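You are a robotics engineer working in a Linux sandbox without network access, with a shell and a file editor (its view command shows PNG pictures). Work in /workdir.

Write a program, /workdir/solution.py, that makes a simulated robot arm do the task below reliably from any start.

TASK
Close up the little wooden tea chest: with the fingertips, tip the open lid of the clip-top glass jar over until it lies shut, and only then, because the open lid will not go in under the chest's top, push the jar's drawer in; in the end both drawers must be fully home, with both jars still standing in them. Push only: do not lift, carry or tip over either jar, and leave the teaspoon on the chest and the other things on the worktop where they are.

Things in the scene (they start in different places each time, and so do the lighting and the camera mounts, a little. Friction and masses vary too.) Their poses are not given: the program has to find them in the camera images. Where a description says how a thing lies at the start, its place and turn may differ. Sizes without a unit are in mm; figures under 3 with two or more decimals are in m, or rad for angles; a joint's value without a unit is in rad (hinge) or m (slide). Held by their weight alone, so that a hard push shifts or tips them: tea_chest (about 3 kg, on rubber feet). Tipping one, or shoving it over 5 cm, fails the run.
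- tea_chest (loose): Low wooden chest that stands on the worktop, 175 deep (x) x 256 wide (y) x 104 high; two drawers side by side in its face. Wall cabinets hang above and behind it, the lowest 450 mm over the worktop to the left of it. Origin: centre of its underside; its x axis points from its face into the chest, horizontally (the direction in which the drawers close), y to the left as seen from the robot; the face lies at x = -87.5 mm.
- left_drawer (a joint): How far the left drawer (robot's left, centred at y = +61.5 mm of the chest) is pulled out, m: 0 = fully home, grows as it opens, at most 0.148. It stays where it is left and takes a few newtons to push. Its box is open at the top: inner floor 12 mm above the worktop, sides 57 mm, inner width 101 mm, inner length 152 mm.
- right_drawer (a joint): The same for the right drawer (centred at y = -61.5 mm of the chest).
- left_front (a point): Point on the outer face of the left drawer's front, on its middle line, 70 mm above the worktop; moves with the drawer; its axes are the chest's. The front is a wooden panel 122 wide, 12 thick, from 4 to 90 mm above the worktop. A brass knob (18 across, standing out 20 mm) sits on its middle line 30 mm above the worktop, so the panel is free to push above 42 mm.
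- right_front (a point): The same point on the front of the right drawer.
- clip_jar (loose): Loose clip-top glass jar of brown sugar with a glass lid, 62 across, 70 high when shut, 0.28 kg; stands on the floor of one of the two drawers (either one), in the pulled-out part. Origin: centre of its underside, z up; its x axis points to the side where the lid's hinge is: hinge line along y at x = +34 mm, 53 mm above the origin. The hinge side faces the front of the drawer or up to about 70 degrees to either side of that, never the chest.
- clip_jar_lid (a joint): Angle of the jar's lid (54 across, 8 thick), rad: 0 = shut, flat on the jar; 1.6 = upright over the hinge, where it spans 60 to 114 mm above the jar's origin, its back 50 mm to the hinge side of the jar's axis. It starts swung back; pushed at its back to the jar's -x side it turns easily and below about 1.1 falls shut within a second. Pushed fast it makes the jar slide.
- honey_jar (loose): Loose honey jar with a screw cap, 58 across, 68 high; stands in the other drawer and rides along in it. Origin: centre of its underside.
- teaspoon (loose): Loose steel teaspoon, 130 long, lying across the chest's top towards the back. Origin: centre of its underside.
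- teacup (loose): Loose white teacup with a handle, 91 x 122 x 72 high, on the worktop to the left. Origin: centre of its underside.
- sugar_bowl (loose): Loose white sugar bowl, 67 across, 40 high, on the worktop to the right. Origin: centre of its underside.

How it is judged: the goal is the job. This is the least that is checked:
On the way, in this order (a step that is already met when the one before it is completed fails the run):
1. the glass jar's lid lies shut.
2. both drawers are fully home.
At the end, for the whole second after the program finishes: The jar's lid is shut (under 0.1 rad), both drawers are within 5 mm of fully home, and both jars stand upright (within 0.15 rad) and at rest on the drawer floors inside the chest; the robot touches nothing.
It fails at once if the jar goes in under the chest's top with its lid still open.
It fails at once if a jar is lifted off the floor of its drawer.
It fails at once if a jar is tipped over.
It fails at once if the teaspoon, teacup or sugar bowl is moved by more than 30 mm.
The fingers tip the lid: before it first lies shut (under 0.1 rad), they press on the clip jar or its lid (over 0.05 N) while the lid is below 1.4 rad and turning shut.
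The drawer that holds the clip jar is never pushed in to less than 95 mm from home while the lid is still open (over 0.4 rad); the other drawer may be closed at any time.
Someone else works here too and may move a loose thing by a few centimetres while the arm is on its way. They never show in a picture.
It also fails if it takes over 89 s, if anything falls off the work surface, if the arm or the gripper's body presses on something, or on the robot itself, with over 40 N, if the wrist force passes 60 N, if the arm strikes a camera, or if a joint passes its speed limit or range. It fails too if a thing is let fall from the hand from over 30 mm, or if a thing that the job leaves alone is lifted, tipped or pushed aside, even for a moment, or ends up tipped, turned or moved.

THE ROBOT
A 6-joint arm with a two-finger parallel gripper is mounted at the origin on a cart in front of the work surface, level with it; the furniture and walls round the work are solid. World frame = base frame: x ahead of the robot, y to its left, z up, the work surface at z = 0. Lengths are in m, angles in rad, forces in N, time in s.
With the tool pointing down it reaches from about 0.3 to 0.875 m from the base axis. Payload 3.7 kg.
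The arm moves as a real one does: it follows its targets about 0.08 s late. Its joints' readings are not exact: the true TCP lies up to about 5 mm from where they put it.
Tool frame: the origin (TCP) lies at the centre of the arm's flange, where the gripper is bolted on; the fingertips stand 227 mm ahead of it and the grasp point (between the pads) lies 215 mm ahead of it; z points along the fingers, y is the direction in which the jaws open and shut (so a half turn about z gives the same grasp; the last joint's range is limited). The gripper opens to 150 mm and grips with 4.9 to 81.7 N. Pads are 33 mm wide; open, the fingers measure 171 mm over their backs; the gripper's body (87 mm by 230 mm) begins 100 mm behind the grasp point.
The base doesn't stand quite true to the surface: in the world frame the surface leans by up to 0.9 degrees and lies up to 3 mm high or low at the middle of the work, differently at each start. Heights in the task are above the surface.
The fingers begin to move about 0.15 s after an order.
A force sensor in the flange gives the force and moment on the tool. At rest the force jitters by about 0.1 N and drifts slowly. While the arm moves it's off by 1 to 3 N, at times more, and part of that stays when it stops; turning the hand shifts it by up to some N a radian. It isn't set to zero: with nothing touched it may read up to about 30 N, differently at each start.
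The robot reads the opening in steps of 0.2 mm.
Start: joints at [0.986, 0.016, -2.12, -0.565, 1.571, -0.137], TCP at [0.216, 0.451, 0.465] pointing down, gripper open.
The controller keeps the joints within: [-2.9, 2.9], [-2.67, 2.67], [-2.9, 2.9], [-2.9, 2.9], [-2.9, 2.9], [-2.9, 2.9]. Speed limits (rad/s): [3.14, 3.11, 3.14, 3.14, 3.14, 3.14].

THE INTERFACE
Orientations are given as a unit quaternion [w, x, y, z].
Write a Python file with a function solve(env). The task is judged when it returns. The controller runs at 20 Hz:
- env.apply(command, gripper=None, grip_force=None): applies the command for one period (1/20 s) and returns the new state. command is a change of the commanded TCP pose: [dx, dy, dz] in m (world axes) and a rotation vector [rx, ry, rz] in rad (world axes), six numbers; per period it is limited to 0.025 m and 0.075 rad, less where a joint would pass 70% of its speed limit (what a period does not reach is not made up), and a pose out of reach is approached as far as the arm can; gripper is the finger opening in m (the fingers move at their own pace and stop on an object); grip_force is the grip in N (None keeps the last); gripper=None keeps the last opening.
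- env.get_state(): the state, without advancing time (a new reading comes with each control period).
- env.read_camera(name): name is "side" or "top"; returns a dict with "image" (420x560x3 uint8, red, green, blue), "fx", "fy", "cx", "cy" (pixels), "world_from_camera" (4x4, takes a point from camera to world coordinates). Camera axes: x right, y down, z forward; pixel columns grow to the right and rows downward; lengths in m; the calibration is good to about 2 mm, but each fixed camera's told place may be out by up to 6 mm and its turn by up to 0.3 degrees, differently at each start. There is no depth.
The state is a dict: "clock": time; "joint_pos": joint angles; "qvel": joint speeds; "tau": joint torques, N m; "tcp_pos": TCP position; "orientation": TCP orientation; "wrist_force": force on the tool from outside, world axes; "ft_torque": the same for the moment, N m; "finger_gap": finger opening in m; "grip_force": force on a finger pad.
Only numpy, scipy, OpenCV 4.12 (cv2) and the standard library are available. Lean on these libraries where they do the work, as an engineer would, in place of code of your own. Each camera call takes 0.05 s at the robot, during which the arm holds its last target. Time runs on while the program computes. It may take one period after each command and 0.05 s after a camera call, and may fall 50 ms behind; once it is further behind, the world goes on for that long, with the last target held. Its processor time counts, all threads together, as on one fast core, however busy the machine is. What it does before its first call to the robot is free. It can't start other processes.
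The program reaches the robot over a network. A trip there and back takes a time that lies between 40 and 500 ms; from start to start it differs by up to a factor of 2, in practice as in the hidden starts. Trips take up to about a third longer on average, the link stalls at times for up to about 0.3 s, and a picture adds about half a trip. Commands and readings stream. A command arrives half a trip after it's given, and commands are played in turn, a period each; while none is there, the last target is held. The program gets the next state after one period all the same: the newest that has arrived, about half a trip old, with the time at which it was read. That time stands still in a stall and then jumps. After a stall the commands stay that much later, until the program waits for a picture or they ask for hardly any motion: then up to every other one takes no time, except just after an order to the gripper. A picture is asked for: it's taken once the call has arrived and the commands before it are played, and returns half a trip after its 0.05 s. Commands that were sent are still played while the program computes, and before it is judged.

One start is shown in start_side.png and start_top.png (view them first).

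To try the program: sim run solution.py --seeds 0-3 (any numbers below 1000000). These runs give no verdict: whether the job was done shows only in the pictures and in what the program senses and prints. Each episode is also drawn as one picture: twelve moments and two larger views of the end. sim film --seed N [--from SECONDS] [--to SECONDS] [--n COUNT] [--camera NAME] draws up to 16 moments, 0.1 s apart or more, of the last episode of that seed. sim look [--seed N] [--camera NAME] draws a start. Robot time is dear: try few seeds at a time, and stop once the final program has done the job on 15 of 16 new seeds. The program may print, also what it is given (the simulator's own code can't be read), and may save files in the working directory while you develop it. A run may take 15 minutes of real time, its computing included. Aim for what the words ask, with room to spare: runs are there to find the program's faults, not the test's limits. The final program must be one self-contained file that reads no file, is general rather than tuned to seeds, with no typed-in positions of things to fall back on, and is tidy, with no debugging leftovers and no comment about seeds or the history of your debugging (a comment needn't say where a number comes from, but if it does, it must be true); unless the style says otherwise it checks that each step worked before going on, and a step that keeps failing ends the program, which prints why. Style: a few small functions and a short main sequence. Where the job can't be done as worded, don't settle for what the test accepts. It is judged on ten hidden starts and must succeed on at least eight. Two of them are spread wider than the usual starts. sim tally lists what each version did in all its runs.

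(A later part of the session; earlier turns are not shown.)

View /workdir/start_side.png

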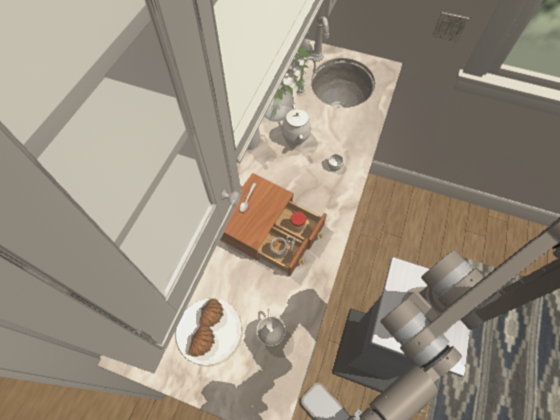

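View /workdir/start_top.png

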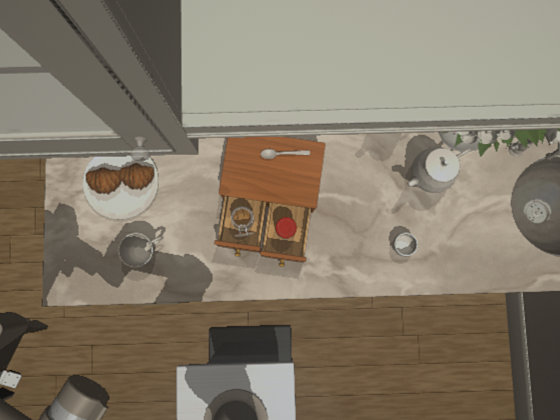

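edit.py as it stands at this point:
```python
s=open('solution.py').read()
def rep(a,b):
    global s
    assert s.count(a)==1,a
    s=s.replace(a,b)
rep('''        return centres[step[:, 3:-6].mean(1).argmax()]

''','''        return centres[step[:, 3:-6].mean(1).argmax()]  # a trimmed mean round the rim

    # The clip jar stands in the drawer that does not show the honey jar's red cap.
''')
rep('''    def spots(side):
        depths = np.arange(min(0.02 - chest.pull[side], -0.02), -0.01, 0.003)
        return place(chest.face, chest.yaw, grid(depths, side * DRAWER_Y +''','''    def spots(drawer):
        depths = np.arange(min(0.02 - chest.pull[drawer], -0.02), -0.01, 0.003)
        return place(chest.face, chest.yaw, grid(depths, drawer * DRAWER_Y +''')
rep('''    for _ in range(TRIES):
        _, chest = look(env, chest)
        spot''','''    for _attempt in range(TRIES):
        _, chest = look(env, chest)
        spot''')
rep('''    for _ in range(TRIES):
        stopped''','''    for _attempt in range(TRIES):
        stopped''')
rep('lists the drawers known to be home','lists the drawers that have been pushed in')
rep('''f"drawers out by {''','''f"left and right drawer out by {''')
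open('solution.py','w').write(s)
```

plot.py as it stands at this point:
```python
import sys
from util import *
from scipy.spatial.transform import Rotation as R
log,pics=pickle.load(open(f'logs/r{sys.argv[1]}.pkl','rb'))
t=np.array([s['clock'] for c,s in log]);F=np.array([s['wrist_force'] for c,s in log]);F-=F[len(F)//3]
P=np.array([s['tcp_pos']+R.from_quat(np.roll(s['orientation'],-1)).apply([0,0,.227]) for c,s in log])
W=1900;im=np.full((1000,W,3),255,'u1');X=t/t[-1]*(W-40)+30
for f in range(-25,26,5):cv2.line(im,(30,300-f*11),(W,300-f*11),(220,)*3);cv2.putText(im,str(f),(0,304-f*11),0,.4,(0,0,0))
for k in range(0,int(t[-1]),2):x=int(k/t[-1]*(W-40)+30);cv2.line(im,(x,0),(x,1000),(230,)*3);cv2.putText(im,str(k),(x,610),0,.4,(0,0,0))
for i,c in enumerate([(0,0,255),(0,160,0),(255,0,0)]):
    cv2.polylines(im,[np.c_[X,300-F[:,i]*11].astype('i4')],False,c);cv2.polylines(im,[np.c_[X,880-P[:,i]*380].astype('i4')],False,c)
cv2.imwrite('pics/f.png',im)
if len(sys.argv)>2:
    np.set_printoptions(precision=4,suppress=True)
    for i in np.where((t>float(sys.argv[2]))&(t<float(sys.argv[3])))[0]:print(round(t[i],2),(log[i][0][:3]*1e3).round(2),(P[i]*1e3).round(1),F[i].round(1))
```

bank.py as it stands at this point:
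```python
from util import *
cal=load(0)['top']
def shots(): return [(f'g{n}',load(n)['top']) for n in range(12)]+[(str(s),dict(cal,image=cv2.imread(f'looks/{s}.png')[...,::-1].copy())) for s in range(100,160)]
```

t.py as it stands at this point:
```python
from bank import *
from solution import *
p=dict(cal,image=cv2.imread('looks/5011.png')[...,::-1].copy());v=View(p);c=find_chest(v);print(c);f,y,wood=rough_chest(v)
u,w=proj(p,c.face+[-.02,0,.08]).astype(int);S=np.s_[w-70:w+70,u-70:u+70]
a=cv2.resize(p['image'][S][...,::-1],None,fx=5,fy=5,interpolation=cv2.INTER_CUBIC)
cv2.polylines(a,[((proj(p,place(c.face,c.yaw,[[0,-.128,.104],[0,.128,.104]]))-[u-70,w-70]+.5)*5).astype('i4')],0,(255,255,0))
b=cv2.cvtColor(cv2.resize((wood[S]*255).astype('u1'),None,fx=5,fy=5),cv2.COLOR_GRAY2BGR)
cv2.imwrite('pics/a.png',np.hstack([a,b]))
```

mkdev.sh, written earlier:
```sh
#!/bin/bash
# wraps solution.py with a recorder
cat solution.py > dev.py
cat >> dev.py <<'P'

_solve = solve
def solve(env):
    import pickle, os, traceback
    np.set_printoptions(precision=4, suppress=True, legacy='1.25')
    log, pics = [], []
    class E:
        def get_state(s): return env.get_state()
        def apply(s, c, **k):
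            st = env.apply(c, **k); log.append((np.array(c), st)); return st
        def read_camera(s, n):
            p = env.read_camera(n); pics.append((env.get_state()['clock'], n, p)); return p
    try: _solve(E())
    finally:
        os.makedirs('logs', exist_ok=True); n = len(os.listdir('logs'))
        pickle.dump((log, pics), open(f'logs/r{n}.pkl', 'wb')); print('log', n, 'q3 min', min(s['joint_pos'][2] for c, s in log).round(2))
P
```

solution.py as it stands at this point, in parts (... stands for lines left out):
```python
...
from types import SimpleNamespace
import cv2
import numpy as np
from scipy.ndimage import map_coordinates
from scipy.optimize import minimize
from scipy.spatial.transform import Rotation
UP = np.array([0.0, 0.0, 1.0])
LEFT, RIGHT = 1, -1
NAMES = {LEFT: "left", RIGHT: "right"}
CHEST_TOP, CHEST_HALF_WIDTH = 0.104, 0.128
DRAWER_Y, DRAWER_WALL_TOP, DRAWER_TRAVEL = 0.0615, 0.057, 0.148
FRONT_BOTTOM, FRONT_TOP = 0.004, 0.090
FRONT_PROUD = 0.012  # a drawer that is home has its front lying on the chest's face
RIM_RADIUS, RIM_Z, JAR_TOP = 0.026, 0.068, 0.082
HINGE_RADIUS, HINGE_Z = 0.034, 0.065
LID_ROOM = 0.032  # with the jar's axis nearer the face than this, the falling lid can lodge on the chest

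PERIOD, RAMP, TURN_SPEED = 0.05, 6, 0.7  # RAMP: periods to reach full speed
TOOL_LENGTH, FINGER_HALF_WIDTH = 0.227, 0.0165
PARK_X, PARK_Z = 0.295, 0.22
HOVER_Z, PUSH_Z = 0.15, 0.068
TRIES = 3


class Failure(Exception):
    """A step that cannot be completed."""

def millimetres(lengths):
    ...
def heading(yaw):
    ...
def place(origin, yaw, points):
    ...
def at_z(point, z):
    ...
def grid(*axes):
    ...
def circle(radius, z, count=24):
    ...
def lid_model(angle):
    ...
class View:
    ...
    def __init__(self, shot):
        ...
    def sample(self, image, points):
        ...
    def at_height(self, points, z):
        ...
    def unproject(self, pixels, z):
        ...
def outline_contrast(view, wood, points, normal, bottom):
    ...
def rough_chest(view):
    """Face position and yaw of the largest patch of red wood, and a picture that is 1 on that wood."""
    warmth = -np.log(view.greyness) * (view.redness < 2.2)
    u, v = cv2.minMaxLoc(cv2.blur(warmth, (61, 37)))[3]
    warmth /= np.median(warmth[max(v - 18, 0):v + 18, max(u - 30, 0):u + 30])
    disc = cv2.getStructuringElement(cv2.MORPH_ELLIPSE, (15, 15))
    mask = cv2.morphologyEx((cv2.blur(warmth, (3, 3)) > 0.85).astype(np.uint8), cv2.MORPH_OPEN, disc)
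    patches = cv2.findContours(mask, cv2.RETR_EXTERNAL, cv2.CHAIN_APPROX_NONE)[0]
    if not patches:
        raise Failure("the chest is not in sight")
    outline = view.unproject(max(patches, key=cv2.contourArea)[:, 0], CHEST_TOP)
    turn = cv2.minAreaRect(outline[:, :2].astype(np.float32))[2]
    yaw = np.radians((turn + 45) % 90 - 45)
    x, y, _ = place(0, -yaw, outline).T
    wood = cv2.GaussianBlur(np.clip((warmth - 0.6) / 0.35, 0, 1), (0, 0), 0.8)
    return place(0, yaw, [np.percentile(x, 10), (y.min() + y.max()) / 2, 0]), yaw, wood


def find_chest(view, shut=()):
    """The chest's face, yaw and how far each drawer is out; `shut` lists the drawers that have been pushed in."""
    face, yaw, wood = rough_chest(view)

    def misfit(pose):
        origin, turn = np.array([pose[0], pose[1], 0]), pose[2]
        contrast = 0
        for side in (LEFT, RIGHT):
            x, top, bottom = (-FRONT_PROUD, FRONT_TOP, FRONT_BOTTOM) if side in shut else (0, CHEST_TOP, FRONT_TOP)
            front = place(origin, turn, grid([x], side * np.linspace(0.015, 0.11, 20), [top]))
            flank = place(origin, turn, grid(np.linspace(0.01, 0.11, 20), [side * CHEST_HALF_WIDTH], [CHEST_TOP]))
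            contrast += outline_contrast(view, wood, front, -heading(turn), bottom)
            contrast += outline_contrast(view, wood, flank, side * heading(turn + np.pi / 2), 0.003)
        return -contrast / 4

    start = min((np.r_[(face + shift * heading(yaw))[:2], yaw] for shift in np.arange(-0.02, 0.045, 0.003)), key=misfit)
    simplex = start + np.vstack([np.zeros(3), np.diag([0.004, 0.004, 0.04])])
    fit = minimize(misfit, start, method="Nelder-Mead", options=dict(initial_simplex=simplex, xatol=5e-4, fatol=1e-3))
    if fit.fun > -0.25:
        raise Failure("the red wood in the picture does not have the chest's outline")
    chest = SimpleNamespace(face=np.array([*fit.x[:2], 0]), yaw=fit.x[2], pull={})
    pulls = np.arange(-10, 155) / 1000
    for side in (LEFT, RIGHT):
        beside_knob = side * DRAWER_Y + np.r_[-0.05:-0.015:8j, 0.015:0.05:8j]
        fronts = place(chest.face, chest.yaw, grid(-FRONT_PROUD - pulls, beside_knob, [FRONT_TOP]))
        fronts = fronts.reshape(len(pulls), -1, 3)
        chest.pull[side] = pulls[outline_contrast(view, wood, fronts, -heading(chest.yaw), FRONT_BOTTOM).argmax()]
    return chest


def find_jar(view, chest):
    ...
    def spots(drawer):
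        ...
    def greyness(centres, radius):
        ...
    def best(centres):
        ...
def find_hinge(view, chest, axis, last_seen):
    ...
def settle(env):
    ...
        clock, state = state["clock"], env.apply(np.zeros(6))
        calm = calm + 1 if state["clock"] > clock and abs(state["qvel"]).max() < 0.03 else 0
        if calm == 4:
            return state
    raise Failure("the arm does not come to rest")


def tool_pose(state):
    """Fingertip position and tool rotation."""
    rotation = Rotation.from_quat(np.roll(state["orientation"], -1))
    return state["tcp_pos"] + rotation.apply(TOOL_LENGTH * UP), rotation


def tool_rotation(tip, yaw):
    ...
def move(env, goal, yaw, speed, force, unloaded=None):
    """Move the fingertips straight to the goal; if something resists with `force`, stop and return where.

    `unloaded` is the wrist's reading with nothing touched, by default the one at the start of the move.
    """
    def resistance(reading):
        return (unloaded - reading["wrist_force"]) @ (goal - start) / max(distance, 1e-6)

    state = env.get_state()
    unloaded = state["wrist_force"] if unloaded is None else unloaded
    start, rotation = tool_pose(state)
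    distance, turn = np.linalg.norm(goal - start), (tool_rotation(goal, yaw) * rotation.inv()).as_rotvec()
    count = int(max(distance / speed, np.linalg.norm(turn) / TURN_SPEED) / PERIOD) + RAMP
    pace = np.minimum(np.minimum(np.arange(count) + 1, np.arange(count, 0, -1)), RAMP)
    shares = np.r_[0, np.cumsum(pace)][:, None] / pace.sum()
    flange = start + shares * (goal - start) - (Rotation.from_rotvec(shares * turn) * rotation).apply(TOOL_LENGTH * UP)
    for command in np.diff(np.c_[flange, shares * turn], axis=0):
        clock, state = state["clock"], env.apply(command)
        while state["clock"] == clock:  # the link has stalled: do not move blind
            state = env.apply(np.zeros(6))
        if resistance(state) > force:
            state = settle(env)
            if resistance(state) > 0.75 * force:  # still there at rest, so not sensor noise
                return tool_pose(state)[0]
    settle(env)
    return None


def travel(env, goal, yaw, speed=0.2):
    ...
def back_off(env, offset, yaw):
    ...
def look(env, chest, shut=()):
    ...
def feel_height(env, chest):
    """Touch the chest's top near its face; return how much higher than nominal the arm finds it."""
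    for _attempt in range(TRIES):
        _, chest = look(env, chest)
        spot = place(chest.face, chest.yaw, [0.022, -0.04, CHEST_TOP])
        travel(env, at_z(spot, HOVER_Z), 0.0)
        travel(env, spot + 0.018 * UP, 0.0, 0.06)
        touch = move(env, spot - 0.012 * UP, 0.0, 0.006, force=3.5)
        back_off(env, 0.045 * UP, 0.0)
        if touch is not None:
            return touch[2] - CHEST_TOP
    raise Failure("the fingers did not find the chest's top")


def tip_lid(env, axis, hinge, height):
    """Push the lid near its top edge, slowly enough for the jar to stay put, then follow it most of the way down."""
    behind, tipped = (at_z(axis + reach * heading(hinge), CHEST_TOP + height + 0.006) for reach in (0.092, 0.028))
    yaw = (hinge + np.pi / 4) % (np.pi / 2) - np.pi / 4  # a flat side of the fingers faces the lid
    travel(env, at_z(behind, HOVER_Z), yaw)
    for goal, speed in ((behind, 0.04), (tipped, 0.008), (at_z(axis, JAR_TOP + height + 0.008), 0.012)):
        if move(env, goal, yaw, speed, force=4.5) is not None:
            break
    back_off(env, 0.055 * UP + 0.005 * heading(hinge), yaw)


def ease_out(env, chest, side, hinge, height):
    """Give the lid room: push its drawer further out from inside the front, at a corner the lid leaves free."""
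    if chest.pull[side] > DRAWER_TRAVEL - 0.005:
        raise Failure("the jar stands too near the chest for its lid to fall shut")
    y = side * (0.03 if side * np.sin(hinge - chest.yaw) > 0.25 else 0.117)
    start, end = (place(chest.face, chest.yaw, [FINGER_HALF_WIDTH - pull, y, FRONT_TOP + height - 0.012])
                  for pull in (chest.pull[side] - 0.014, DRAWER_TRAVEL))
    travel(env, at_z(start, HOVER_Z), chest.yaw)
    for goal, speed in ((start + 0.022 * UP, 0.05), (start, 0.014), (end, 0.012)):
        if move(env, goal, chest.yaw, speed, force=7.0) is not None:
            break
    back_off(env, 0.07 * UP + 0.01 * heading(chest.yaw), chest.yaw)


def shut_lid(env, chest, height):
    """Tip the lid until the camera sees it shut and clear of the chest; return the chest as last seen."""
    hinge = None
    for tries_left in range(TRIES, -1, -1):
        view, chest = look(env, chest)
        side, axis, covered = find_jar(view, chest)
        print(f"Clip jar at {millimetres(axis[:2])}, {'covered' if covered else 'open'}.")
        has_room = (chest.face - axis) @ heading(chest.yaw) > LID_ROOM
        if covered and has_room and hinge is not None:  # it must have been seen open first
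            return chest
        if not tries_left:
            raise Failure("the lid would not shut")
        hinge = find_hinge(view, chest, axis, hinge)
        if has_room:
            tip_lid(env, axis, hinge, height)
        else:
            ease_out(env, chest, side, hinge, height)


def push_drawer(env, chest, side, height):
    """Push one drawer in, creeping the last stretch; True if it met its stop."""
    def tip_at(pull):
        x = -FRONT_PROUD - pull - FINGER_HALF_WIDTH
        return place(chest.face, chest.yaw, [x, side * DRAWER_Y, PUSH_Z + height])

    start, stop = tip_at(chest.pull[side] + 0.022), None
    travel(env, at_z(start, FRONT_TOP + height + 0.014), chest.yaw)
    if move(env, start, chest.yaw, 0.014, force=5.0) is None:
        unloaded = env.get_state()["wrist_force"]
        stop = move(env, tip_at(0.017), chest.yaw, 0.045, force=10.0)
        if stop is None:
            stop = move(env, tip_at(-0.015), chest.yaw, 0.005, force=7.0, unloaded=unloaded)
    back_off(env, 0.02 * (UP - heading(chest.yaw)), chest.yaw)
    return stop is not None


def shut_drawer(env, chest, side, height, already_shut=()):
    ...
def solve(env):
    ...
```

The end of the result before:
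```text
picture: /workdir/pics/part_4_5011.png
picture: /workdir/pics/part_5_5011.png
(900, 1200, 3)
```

```bash
cd /workdir; python3 -c "
import cv2,numpy as np
t=[]
for k in(4,5):
    im=cv2.imread(f'pics/part_{k}_5011.png')
    t.append(np.hstack([cv2.resize(im[y+150:y+240,x+280:x+370],None,fx=5,fy=5,interpolation=cv2.INTER_CUBIC) for y in(0,450) for x in(0,600)]))
cv2.imwrite('pics/a.png',np.vstack(t))"
```

View /workdir/pics/a.png

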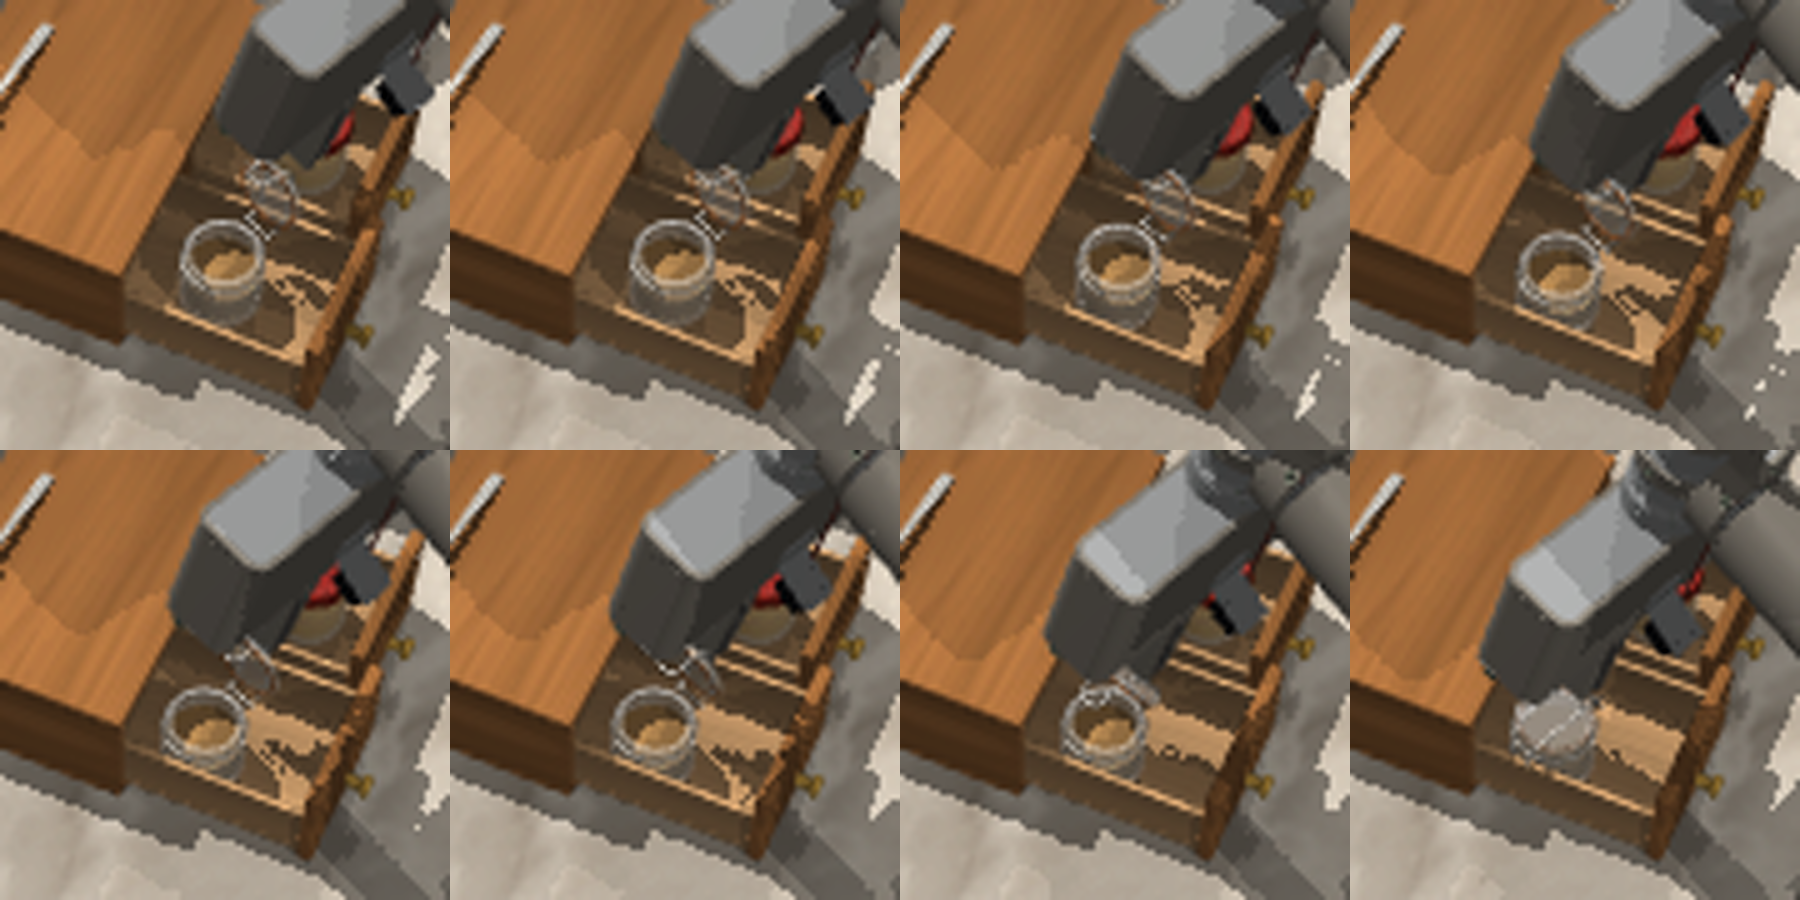

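```bash
cd /workdir; cp solution.py v2.py; cat > edit.py <<'E'
s=open('solution.py').read()
def rep(a,b):
    global s
    assert s.count(a)==1,a
    s=s.replace(a,b)
# vision
rep('''and a picture that is 1 on that wood."""''','''and the picture's warmth, scaled to 1 on that wood."""''')
rep('''    wood = cv2.GaussianBlur(np.clip((warmth - 0.6) / 0.35, 0, 1), (0, 0), 0.8)
''','')
rep('''/ 2, 0]), yaw, wood''','''/ 2, 0]), yaw, warmth''')
rep('''    face, yaw, wood = rough_chest(view)
''','''    face, yaw, warmth = rough_chest(view)
    # One picture tells red wood from the drawers' pale insides, the other any wood, however dark, from the worktop.
    red_wood, wood = (cv2.GaussianBlur(np.clip((warmth - low) / 0.35, 0, 1), (0, 0), 0.8) for low in (0.6, 0.25))
''')
rep('outline_contrast(view, wood, front, -heading(turn), bottom)','outline_contrast(view, wood if side in shut else red_wood, front, -heading(turn), bottom)')
# motion
rep('TOOL_LENGTH, FINGER_HALF_WIDTH = 0.227, 0.0165','TOOL_LENGTH, FINGER_HALF_WIDTH, FINGER_THICKNESS = 0.227, 0.0165, 0.0105')
a=s.index('def tool_pose');b=s.index('def move')
s=s[:a]+'''def flange_to_tip(rotation):
    """From the flange to the tip: the point under the middle of the shut fingertips, level with their lowest corner."""
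    axes = rotation.as_matrix()
    drop = abs(axes[..., 2, :2]) @ [FINGER_HALF_WIDTH, FINGER_THICKNESS]
    return TOOL_LENGTH * axes[..., 2] - np.multiply.outer(drop, UP)


def tool_pose(state):
    """Tip position and tool rotation."""
    rotation = Rotation.from_quat(np.roll(state["orientation"], -1))
    return state["tcp_pos"] + flange_to_tip(rotation), rotation


def tool_rotation(tip, yaw):
    """Fingers down; leaning back when far out, to clear the cabinets, forward when low and near, to spare the elbow."""
    back = max(tip[0] - 0.56, 0) / 0.31
    forward = np.clip(1.5 * (0.42 - np.hypot(*tip[:2])), 0, 0.2) if tip[2] < PARK_Z else 0
    return Rotation.from_euler("xzy", [np.pi, yaw, forward - back])


'''+s[b:]
rep('(Rotation.from_rotvec(shares * turn) * rotation).apply(TOOL_LENGTH * UP)','flange_to_tip(Rotation.from_rotvec(shares * turn) * rotation)')
rep('spot + 0.018 * UP','spot + 0.015 * UP')
rep('spot - 0.012 * UP','spot - 0.014 * UP')
a=s.index('def tip_lid');b=s.index('def ease_out')
s=s[:a]+'''def tip_lid(env, chest, axis, hinge, height):
    """Push the lid over near its top edge and follow it most of the way down.

    The stroke is slow and at first rises, as the lid's back does, so that the jar stays put.
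    """
    yaw = (hinge + np.pi / 4) % (np.pi / 2) - np.pi / 4  # a flat side of the fingers faces the lid
    to_side = FINGER_HALF_WIDTH if abs(np.cos(hinge - yaw)) > 0.5 else FINGER_THICKNESS
    behind, upright, tipped = (axis + (reach + to_side) * heading(hinge) for reach in (0.076, 0.036, 0.012))
    over_chest = (behind - chest.face) @ heading(chest.yaw) > -0.035
    stroke = [(behind, CHEST_TOP + 0.005 if over_chest else FRONT_TOP + 0.01, 0.04),
              (upright, LID_PUSH_Z, 0.007), (tipped, LID_PUSH_Z, 0.008), (axis, JAR_TOP + 0.008, 0.014)]
    travel(env, at_z(behind, HOVER_Z), yaw)
    for goal, z, speed in stroke:
        if move(env, at_z(goal, z + height), yaw, speed, force=4.5) is not None:
            break
    back_off(env, 0.055 * UP + 0.005 * heading(hinge), yaw)


'''+s[b:]
rep('tip_lid(env, axis, hinge, height)','tip_lid(env, chest, axis, hinge, height)')
rep('HOVER_Z, PUSH_Z = 0.15, 0.068','HOVER_Z, LID_PUSH_Z, DRAWER_PUSH_Z = 0.147, 0.117, 0.066')
rep('side * DRAWER_Y, PUSH_Z + height','side * DRAWER_Y, DRAWER_PUSH_Z + height')
rep('FRONT_TOP + height + 0.014','FRONT_TOP + height + 0.01')
open('solution.py','w').write(s)
E
python3 edit.py; python3 stress.py solution | cut -c1-260; ./mkdev.sh; sim run dev.py --seeds 5011;  python3 plot.py 15
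```

View /workdir/pics/f.png

```text
seed 5011: ran (60.38 s, 0.07 s of it while the program computed)
  peaks (forces smoothed over 0.04 s; joint_speed as a share of its limit): {'wrist_N': 18.65, 'joint_speed': 0.37}
  printed:
    Chest at (556, -290) mm, turned -0.12 rad; left and right drawer out by (136, 121) mm.
    Chest at (556, -290) mm, turned -0.12 rad; left and right drawer out by (136, 121) mm.
    Clip jar at (511, -220) mm, open.
    Chest at (556, -290) mm, turned -0.12 rad; left and right drawer out by (136, 121) mm.
    Clip jar at (510, -217) mm, covered.
    Chest at (556, -290) mm, turned -0.12 rad; left and right drawer out by (0, 121) mm.
    Chest at (556, -290) mm, turned -0.12 rad; left and right drawer out by (0, 0) mm.
    Done: the lid is shut and both drawers are home.
    log 15 q3 min -2.58
seed 5011 drawn, picture: /workdir/pics/film_41_5011.png
1 run
Traceback (most recent call last):
  File "/workdir/stress.py", line 16, in <module>
    base=[run(p) for p in shots];#(b[0][0],1),round(b[1],2)) for b in base].__repr__().replace('np.float64',''))
          ~~~^^^
  File "/workdir/stress.py", line 7, in run
    return np.array([*(c.face[:2]*1e3),np.degrees(c.yaw),c.pull[1]*1e3,c.pull[-1]*1e3,*(a[:2]*1e3),np.degrees(h),cov*100]),c.fit
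                                                                                                                           ^^^^^
AttributeError: 'types.SimpleNamespace' object has no attribute 'fit'
```

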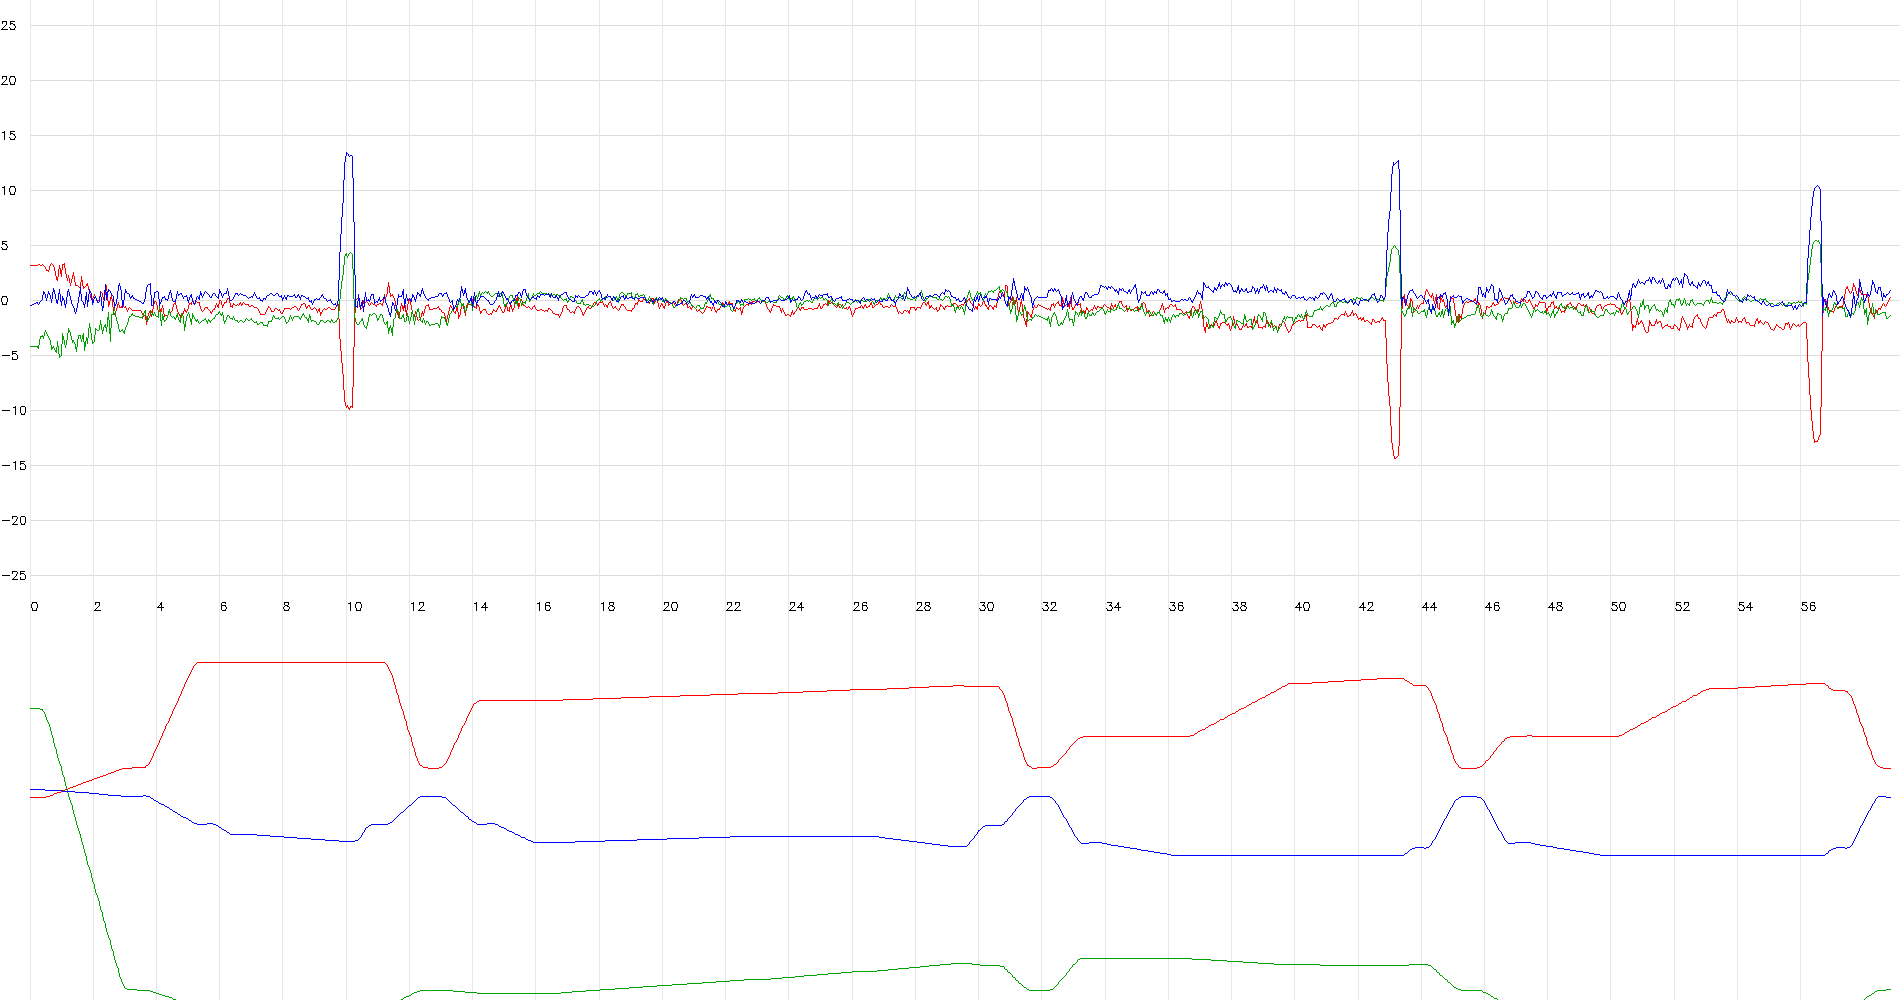

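```bash
cd /workdir; sed -i 's/,c.fit$/,0/' stress.py; python3 stress.py solution | cut -c1-260; cat > t.py <<'E'
from bank import *
import solution as A, v2 as B
np.set_printoptions(precision=1,suppress=True,linewidth=160)
def r(M,p,sh=()):
    c=M.find_chest(M.View(p),sh);return np.r_[c.face[:2]*1e3,np.degrees(c.yaw),c.pull[1]*1e3,c.pull[-1]*1e3]
D=np.array([r(A,p)-r(B,p) for _,p in shots()]);print(D.min(0),D.max(0))
for k in(1,3,5,7,8,9,10,11,12,13,14,15):
    P=pickle.load(open(f'logs/r{k}.pkl','rb'))[1];print(k,r(A,P[-3][2],(1,) if k==1 else ()),r(A,P[-2][2],(1,)),r(A,P[-1][2],(1,-1)))
E
python3 t.py; awk 'length>120' solution.py
```

```text
over1.15 0 []
over1.3 3 [(15, [0, 0, 0, 0, 0, 1, 1, 28, 0]), (56, [0, 0, 0, 0, 0, 0, -1, -44, 0]), (67, [-1, 0, 0, -1, -1, -46, -15, -160, 100])]
over1.5 20 [(3, 'clip jar'), (4, [-16, 3, 0, -15, -15, 1, 2, 0, 0]), (6, 'red wood'), (8, [-8, -1, 0, -7, -8, -41, -16, 176, 100]), (10, [-2, 1, 0, -2, -2, 1, -3, -32, 0]), (15, [-1, 0, 0, -1, -1, -51, 7, -180, 100]), (17, [-18, 0, -1, -16, -17, 3, 0, 4, 0]), 
dark 0 []
warm 0 []
cool 0 []
green 0 []
gamma.75 0 []
gamma1.3 0 []
noise 0 []
[-0.1 -0.5 -0.2  0.   0. ] [0.1 1.1 0.3 6.  6. ]
1 [655.7 -90.  -14.5   0.  128. ] [655.7 -90.  -14.5   0.  128. ] [657.  -91.5 -13.5   0.    0. ]
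3 [ 550.7 -271.4   -8.3  126.   118. ] [ 551.4 -271.2   -8.7    0.   118. ] [ 551.9 -271.7   -8.3    0.     0. ]
5 [ 539.1 -301.6    6.2  131.   134. ] [ 539.9 -300.9    5.6    0.   135. ] [ 540.5 -301.4    6.     0.     0. ]
7 [ 529.2 -233.7  -10.8  117.   133. ] [ 530.5 -233.5  -11.4    0.   133. ] [ 531.5 -234.4  -10.8    0.     0. ]
8 [ 539.9 -186.    -6.3  119.   131. ] [ 542.2 -185.1   -7.5   -1.   131. ] [ 544.2 -186.6   -6.2    0.     0. ]
9 [ 583.6 -161.8    6.5  132.   122. ] [ 584.8 -160.9    5.8   -1.   122. ] [ 585.8 -161.5    6.5    0.     0. ]
10 [ 539.9 -186.    -6.3  119.   146. ] [ 542.1 -185.    -7.5   -1.   146. ] [ 544.2 -186.6   -6.2    0.     0. ]
11 [ 589.8 -251.9    5.4  124.   116. ] [ 590.7 -251.     4.7    0.   116. ] [ 591.9 -251.8    5.4    0.     0. ]
12 [ 544.4 -260.7    3.8  122.   133. ] [ 545.7 -259.6    3.     0.   134. ] [ 547.  -260.5    3.7    0.     0. ]
13 [ 503.9 -289.1   -9.6  120.   130. ] [ 505.2 -288.5  -10.4   -1.   131. ] [ 506.4 -289.6   -9.7    0.     0. ]
14 [591.  -54.   -3.8 127.  128. ] [592.8 -53.1  -4.8  -1.  129. ] [594.3 -53.9  -4.    0.    0. ]
15 [ 555.7 -290.1   -6.9  136.   121. ] [ 556.  -290.    -7.1    0.   121. ] [ 556.4 -290.3   -6.8    0.     0. ]
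```

```bash
cd /workdir; F='s/left and right drawer //; s/(forces.*limit)//'; sim run solution.py --seeds 2 | sed "$F"; sim run solution.py --seeds 7000-7003 | sed "$F"
```

```text
seed 2: ran (63.33 s)
  peaks : {'wrist_N': 21.85, 'joint_speed': 0.39}
  printed:
    Chest at (621, -85) mm, turned -0.17 rad; out by (126, 128) mm.
    Chest at (621, -85) mm, turned -0.17 rad; out by (126, 128) mm.
    Clip jar at (557, -10) mm, open.
    Chest at (621, -85) mm, turned -0.17 rad; out by (126, 128) mm.
    Clip jar at (554, -10) mm, covered.
    Chest at (622, -84) mm, turned -0.18 rad; out by (-1, 129) mm.
    Chest at (624, -86) mm, turned -0.17 rad; out by (0, 0) mm.
    Done: the lid is shut and both drawers are home.
seed 2 drawn, picture: /workdir/pics/film_42_2.png
1 run
seed 7000: ran (62.63 s)
  peaks : {'wrist_N': 21.77, 'joint_speed': 0.4}
  printed:
    Chest at (607, -73) mm, turned -0.09 rad; out by (125, 128) mm.
    Chest at (607, -73) mm, turned -0.09 rad; out by (125, 128) mm.
    Clip jar at (555, -7) mm, open.
    Chest at (607, -73) mm, turned -0.09 rad; out by (125, 128) mm.
    Clip jar at (553, -7) mm, covered.
    Chest at (609, -72) mm, turned -0.11 rad; out by (-1, 128) mm.
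    Chest at (610, -73) mm, turned -0.10 rad; out by (0, 0) mm.
    Done: the lid is shut and both drawers are home.
seed 7001: ran (62.75 s)
  peaks : {'wrist_N': 18.62, 'joint_speed': 0.35}
  printed:
    Chest at (595, -207) mm, turned 0.02 rad; out by (118, 122) mm.
    Chest at (596, -207) mm, turned 0.02 rad; out by (118, 122) mm.
    Clip jar at (547, -267) mm, open.
    Chest at (595, -207) mm, turned 0.02 rad; out by (118, 122) mm.
    Clip jar at (545, -265) mm, covered.
    Chest at (596, -206) mm, turned 0.02 rad; out by (-1, 122) mm.
    Chest at (597, -207) mm, turned 0.03 rad; out by (0, 0) mm.
    Done: the lid is shut and both drawers are home.
seed 7002: ran (64.32 s)
  peaks : {'wrist_N': 17.35, 'joint_speed': 0.38}
  printed:
    Chest at (562, -128) mm, turned 0.09 rad; out by (117, 124) mm.
    Chest at (562, -128) mm, turned 0.09 rad; out by (117, 124) mm.
    Clip jar at (508, -70) mm, open.
    Chest at (562, -128) mm, turned 0.09 rad; out by (117, 124) mm.
    Clip jar at (506, -72) mm, covered.
    Chest at (563, -127) mm, turned 0.08 rad; out by (0, 124) mm.
    Chest at (564, -127) mm, turned 0.09 rad; out by (0, 0) mm.
    Done: the lid is shut and both drawers are home.
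seed 7003: ran (63.76 s)
  peaks : {'wrist_N': 22.61, 'joint_speed': 0.38}
  printed:
    Chest at (578, -130) mm, turned -0.19 rad; out by (134, 129) mm.
    Chest at (578, -130) mm, turned -0.19 rad; out by (134, 129) mm.
    Clip jar at (509, -58) mm, open.
    Chest at (578, -130) mm, turned -0.19 rad; out by (134, 129) mm.
    Clip jar at (509, -60) mm, covered.
    Chest at (579, -129) mm, turned -0.20 rad; out by (0, 129) mm.
    Chest at (580, -130) mm, turned -0.19 rad; out by (0, 0) mm.
    Done: the lid is shut and both drawers are home.
seed 7000 drawn, picture: /workdir/pics/film_46_7000.png
seed 7001 drawn, picture: /workdir/pics/film_46_7001.png
seed 7002 drawn, picture: /workdir/pics/film_46_7002.png
seed 7003 drawn, picture: /workdir/pics/film_46_7003.png
4 run
```

```bash
cd /workdir; F='s/left and right drawer //; s/(forces.*limit)//'; sim run solution.py --seeds 7004-7007 | sed "$F"
```

```bash
cd /workdir; F='s/left and right drawer //; s/(forces.*limit)//'; sim run solution.py --seeds 7008-7011 | sed "$F"
```

```text
seed 7004: ran (60.55 s)
  peaks : {'wrist_N': 21.28, 'joint_speed': 0.36}
  printed:
    Chest at (528, -259) mm, turned -0.12 rad; out by (122, 133) mm.
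    Chest at (528, -259) mm, turned -0.12 rad; out by (122, 133) mm.
    Clip jar at (486, -192) mm, open.
    Chest at (528, -259) mm, turned -0.12 rad; out by (122, 133) mm.
    Clip jar at (483, -190) mm, covered.
    Chest at (530, -259) mm, turned -0.14 rad; out by (-1, 133) mm.
    Chest at (532, -260) mm, turned -0.12 rad; out by (0, 0) mm.
    Done: the lid is shut and both drawers are home.
seed 7005: ran (61.9 s)
  peaks : {'wrist_N': 19.15, 'joint_speed': 0.38}
  printed:
    Chest at (566, -200) mm, turned 0.05 rad; out by (120, 130) mm.
    Chest at (566, -200) mm, turned 0.05 rad; out by (120, 130) mm.
    Clip jar at (512, -139) mm, open.
    Chest at (566, -200) mm, turned 0.05 rad; out by (120, 130) mm.
    Clip jar at (509, -137) mm, covered.
    Chest at (568, -199) mm, turned 0.04 rad; out by (-1, 130) mm.
    Chest at (570, -199) mm, turned 0.05 rad; out by (0, 0) mm.
    Done: the lid is shut and both drawers are home.
seed 7006: ran (62.04 s)
  peaks : {'wrist_N': 19.95, 'joint_speed': 0.36}
  printed:
    Chest at (579, -214) mm, turned 0.14 rad; out by (117, 114) mm.
    Chest at (579, -214) mm, turned 0.14 rad; out by (117, 114) mm.
    Clip jar at (521, -279) mm, open.
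    Chest at (579, -214) mm, turned 0.14 rad; out by (117, 114) mm.
    Clip jar at (518, -276) mm, covered.
    Chest at (580, -213) mm, turned 0.13 rad; out by (0, 115) mm.
    Chest at (581, -213) mm, turned 0.14 rad; out by (0, 0) mm.
    Done: the lid is shut and both drawers are home.
seed 7007: ran (60.97 s)
  peaks : {'wrist_N': 20.69, 'joint_speed': 0.4}
  printed:
    Chest at (579, -88) mm, turned 0.14 rad; out by (122, 130) mm.
    Chest at (579, -88) mm, turned 0.14 rad; out by (122, 130) mm.
    Clip jar at (540, -151) mm, open.
    Chest at (579, -88) mm, turned 0.14 rad; out by (122, 130) mm.
    Clip jar at (538, -150) mm, covered.
    Chest at (579, -87) mm, turned 0.14 rad; out by (0, 130) mm.
    Chest at (580, -87) mm, turned 0.14 rad; out by (0, 0) mm.
    Done: the lid is shut and both drawers are home.
seed 7004 drawn, picture: /workdir/pics/film_50_7004.png
seed 7005 drawn, picture: /workdir/pics/film_50_7005.png
seed 7006 drawn, picture: /workdir/pics/film_50_7006.png
seed 7007 drawn, picture: /workdir/pics/film_50_7007.png
4 run
```

```text
seed 7008: ran (61.9 s)
  peaks : {'wrist_N': 17.3, 'joint_speed': 0.39}
  printed:
    Chest at (580, -95) mm, turned -0.06 rad; out by (131, 122) mm.
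    Chest at (580, -95) mm, turned -0.06 rad; out by (131, 122) mm.
    Clip jar at (513, -26) mm, open.
    Chest at (580, -95) mm, turned -0.06 rad; out by (131, 122) mm.
    Clip jar at (511, -26) mm, covered.
    Chest at (581, -94) mm, turned -0.07 rad; out by (-1, 123) mm.
    Chest at (583, -95) mm, turned -0.06 rad; out by (0, 0) mm.
    Done: the lid is shut and both drawers are home.
seed 7009: ran (64.58 s)
  peaks : {'wrist_N': 17.36, 'joint_speed': 0.36}
  printed:
    Chest at (556, -245) mm, turned 0.03 rad; out by (122, 116) mm.
    Chest at (556, -245) mm, turned 0.03 rad; out by (122, 116) mm.
    Clip jar at (518, -311) mm, open.
    Chest at (556, -245) mm, turned 0.03 rad; out by (122, 116) mm.
    Clip jar at (516, -311) mm, covered.
    Chest at (557, -245) mm, turned 0.02 rad; out by (0, 116) mm.
    Chest at (558, -245) mm, turned 0.03 rad; out by (0, 0) mm.
    Done: the lid is shut and both drawers are home.
seed 7010: ran (60.23 s)
  peaks : {'wrist_N': 19.56, 'joint_speed': 0.37}
  printed:
    Chest at (559, -149) mm, turned 0.03 rad; out by (132, 130) mm.
    Chest at (559, -149) mm, turned 0.03 rad; out by (132, 130) mm.
    Clip jar at (505, -92) mm, open.
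    Chest at (559, -149) mm, turned 0.03 rad; out by (132, 130) mm.
    Clip jar at (502, -95) mm, covered.
    Chest at (560, -149) mm, turned 0.02 rad; out by (-1, 130) mm.
    Chest at (563, -149) mm, turned 0.03 rad; out by (1, 0) mm.
    Done: the lid is shut and both drawers are home.
seed 7011: ran (62.98 s)
  peaks : {'wrist_N': 21.85, 'joint_speed': 0.36}
  printed:
    Chest at (593, -187) mm, turned -0.06 rad; out by (134, 128) mm.
    Chest at (592, -187) mm, turned -0.06 rad; out by (133, 128) mm.
    Clip jar at (515, -241) mm, open.
    Chest at (593, -187) mm, turned -0.06 rad; out by (134, 128) mm.
    Clip jar at (512, -240) mm, covered.
    Chest at (593, -186) mm, turned -0.06 rad; out by (0, 128) mm.
    Chest at (594, -187) mm, turned -0.06 rad; out by (0, 0) mm.
    Done: the lid is shut and both drawers are home.
seed 7008 drawn, picture: /workdir/pics/film_54_7008.png
seed 7009 drawn, picture: /workdir/pics/film_54_7009.png
seed 7010 drawn, picture: /workdir/pics/film_54_7010.png
seed 7011 drawn, picture: /workdir/pics/film_54_7011.png
4 run
```

```bash
cd /workdir; F='s/left and right drawer //; s/(forces.*limit)//'; sim run solution.py --seeds 7012-7015 | sed "$F"; python3 - <<'E'
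import cv2,glob,numpy as np
t=[];u=[]
for s in range(7000,7016):
    im=cv2.imread(glob.glob(f'pics/film_*_{s}.png')[0]);e=im[800:1000,80:540].copy();cv2.putText(e,str(s),(2,195),0,.6,(255,0,0),2);t.append(e)
cv2.imwrite('pics/a.png',np.vstack([np.hstack(t[i:i+4]) for i in range(0,16,4)]))
E
sim tally | tail -30
```

View /workdir/pics/a.png

```text
seed 7012: ran (63.62 s)
  peaks : {'wrist_N': 23.17, 'joint_speed': 0.36}
  printed:
    Chest at (580, -197) mm, turned -0.14 rad; out by (121, 134) mm.
    Chest at (580, -197) mm, turned -0.14 rad; out by (121, 134) mm.
    Clip jar at (527, -247) mm, open.
    Chest at (580, -197) mm, turned -0.14 rad; out by (121, 134) mm.
    Clip jar at (524, -248) mm, covered.
    Chest at (581, -197) mm, turned -0.14 rad; out by (0, 134) mm.
    Chest at (581, -197) mm, turned -0.14 rad; out by (0, 0) mm.
    Done: the lid is shut and both drawers are home.
seed 7013: ran (59.24 s)
  peaks : {'wrist_N': 21.25, 'joint_speed': 0.38}
  printed:
    Chest at (604, -104) mm, turned -0.10 rad; out by (118, 132) mm.
    Chest at (603, -104) mm, turned -0.10 rad; out by (118, 132) mm.
    Clip jar at (563, -42) mm, open.
    Chest at (604, -104) mm, turned -0.10 rad; out by (118, 132) mm.
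    Clip jar at (560, -44) mm, covered.
    Chest at (605, -103) mm, turned -0.12 rad; out by (-1, 132) mm.
    Chest at (606, -104) mm, turned -0.11 rad; out by (0, 0) mm.
    Done: the lid is shut and both drawers are home.
seed 7014: ran (63.13 s)
  peaks : {'wrist_N': 24.08, 'joint_speed': 0.36}
  printed:
    Chest at (563, -173) mm, turned -0.04 rad; out by (118, 127) mm.
    Chest at (563, -173) mm, turned -0.04 rad; out by (118, 127) mm.
    Clip jar at (510, -233) mm, open.
    Chest at (563, -173) mm, turned -0.04 rad; out by (118, 127) mm.
    Clip jar at (510, -233) mm, covered.
    Chest at (565, -173) mm, turned -0.06 rad; out by (-1, 127) mm.
    Chest at (566, -173) mm, turned -0.05 rad; out by (0, 0) mm.
    Done: the lid is shut and both drawers are home.
seed 7015: ran (64.33 s)
  peaks : {'wrist_N': 21.21, 'joint_speed': 0.39}
  printed:
    Chest at (619, -85) mm, turned -0.15 rad; out by (125, 128) mm.
    Chest at (619, -85) mm, turned -0.15 rad; out by (125, 128) mm.
    Clip jar at (560, -143) mm, open.
    Chest at (619, -85) mm, turned -0.15 rad; out by (125, 128) mm.
    Clip jar at (557, -143) mm, covered.
    Chest at (621, -85) mm, turned -0.16 rad; out by (-1, 129) mm.
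    Chest at (622, -86) mm, turned -0.15 rad; out by (0, 0) mm.
    Done: the lid is shut and both drawers are home.
seed 7012 drawn, picture: /workdir/pics/film_58_7012.png
seed 7013 drawn, picture: /workdir/pics/film_58_7013.png
seed 7014 drawn, picture: /workdir/pics/film_58_7014.png
seed 7015 drawn, picture: /workdir/pics/film_58_7015.png
4 run
versions 1-1: 1 runs
version 2, grab.py: 11 runs, on seeds 1-11; peak wrist force 0 N, highest fall 0 mm, largest shift of a thing to be left alone 0 mm
version 3, explore.py: 1 runs, on seeds 0; peak wrist force 1 N, highest fall 0 mm, largest shift of a thing to be left alone 0 mm
version 4, dev.py: 1 runs, on seeds 0; peak wrist force 16 N, highest fall 0 mm, largest shift of a thing to be left alone 0 mm
version 5, dev.py: 1 runs, on seeds 2; peak wrist force 22 N, highest fall 0 mm, largest shift of a thing to be left alone 40 mm
version 6, dev.py: 3 runs, on seeds 9-11; peak wrist force 23 N, highest fall 0 mm, largest shift of a thing to be left alone 0 mm
version 7, dev.py: 2 runs, on seeds 9,11; peak wrist force 19 N, highest fall 0 mm, largest shift of a thing to be left alone 0 mm
version 8, dev.py: 3 runs, on seeds 7-8,11; peak wrist force 22 N, highest fall 0 mm, largest shift of a thing to be left alone 0 mm
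version 9, dev.py: 1 runs, on seeds 7; peak wrist force 21 N, highest fall 0 mm, largest shift of a thing to be left alone 0 mm
version 10, dev.py: 4 runs, on seeds 107,148,150,156; peak wrist force 19 N, highest fall 0 mm, largest shift of a thing to be left alone 0 mm
version 11, solution.py: 12 runs, on seeds 5000-5011; peak wrist force 22 N, highest fall 0 mm, largest shift of a thing to be left alone 0 mm
version 12, dev.py: 1 runs, on seeds 5011; peak wrist force 19 N, highest fall 0 mm, largest shift of a thing to be left alone 0 mm
version 13, solution.py as it stands: 17 runs, on seeds 2,7000-7015; peak wrist force 24 N, highest fall 0 mm, largest shift of a thing to be left alone 0 mm
```

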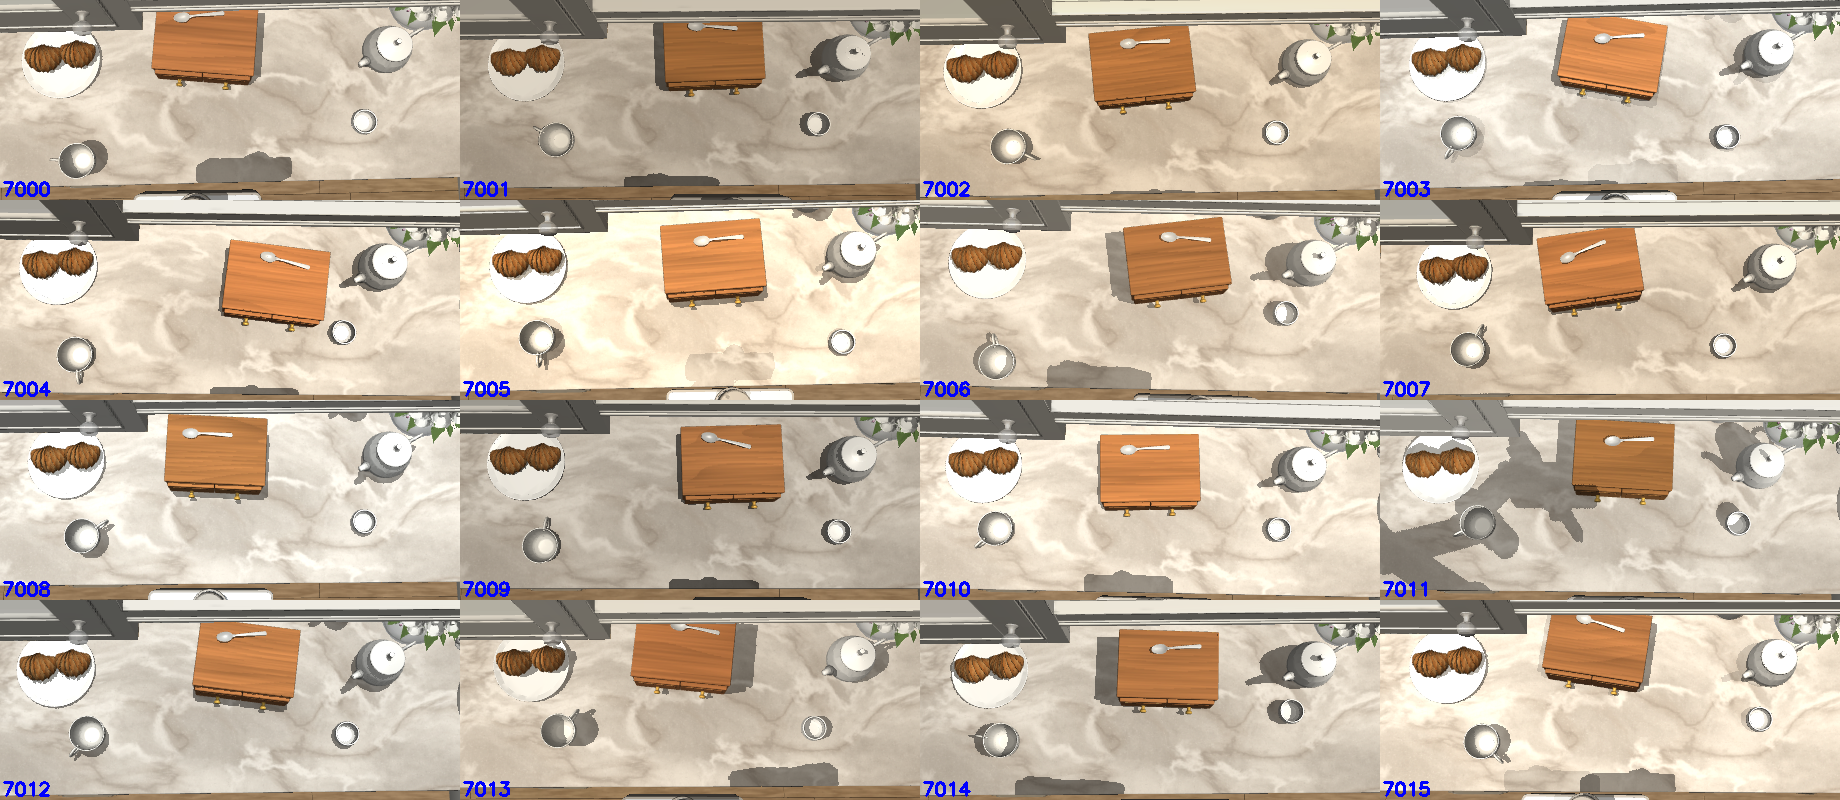

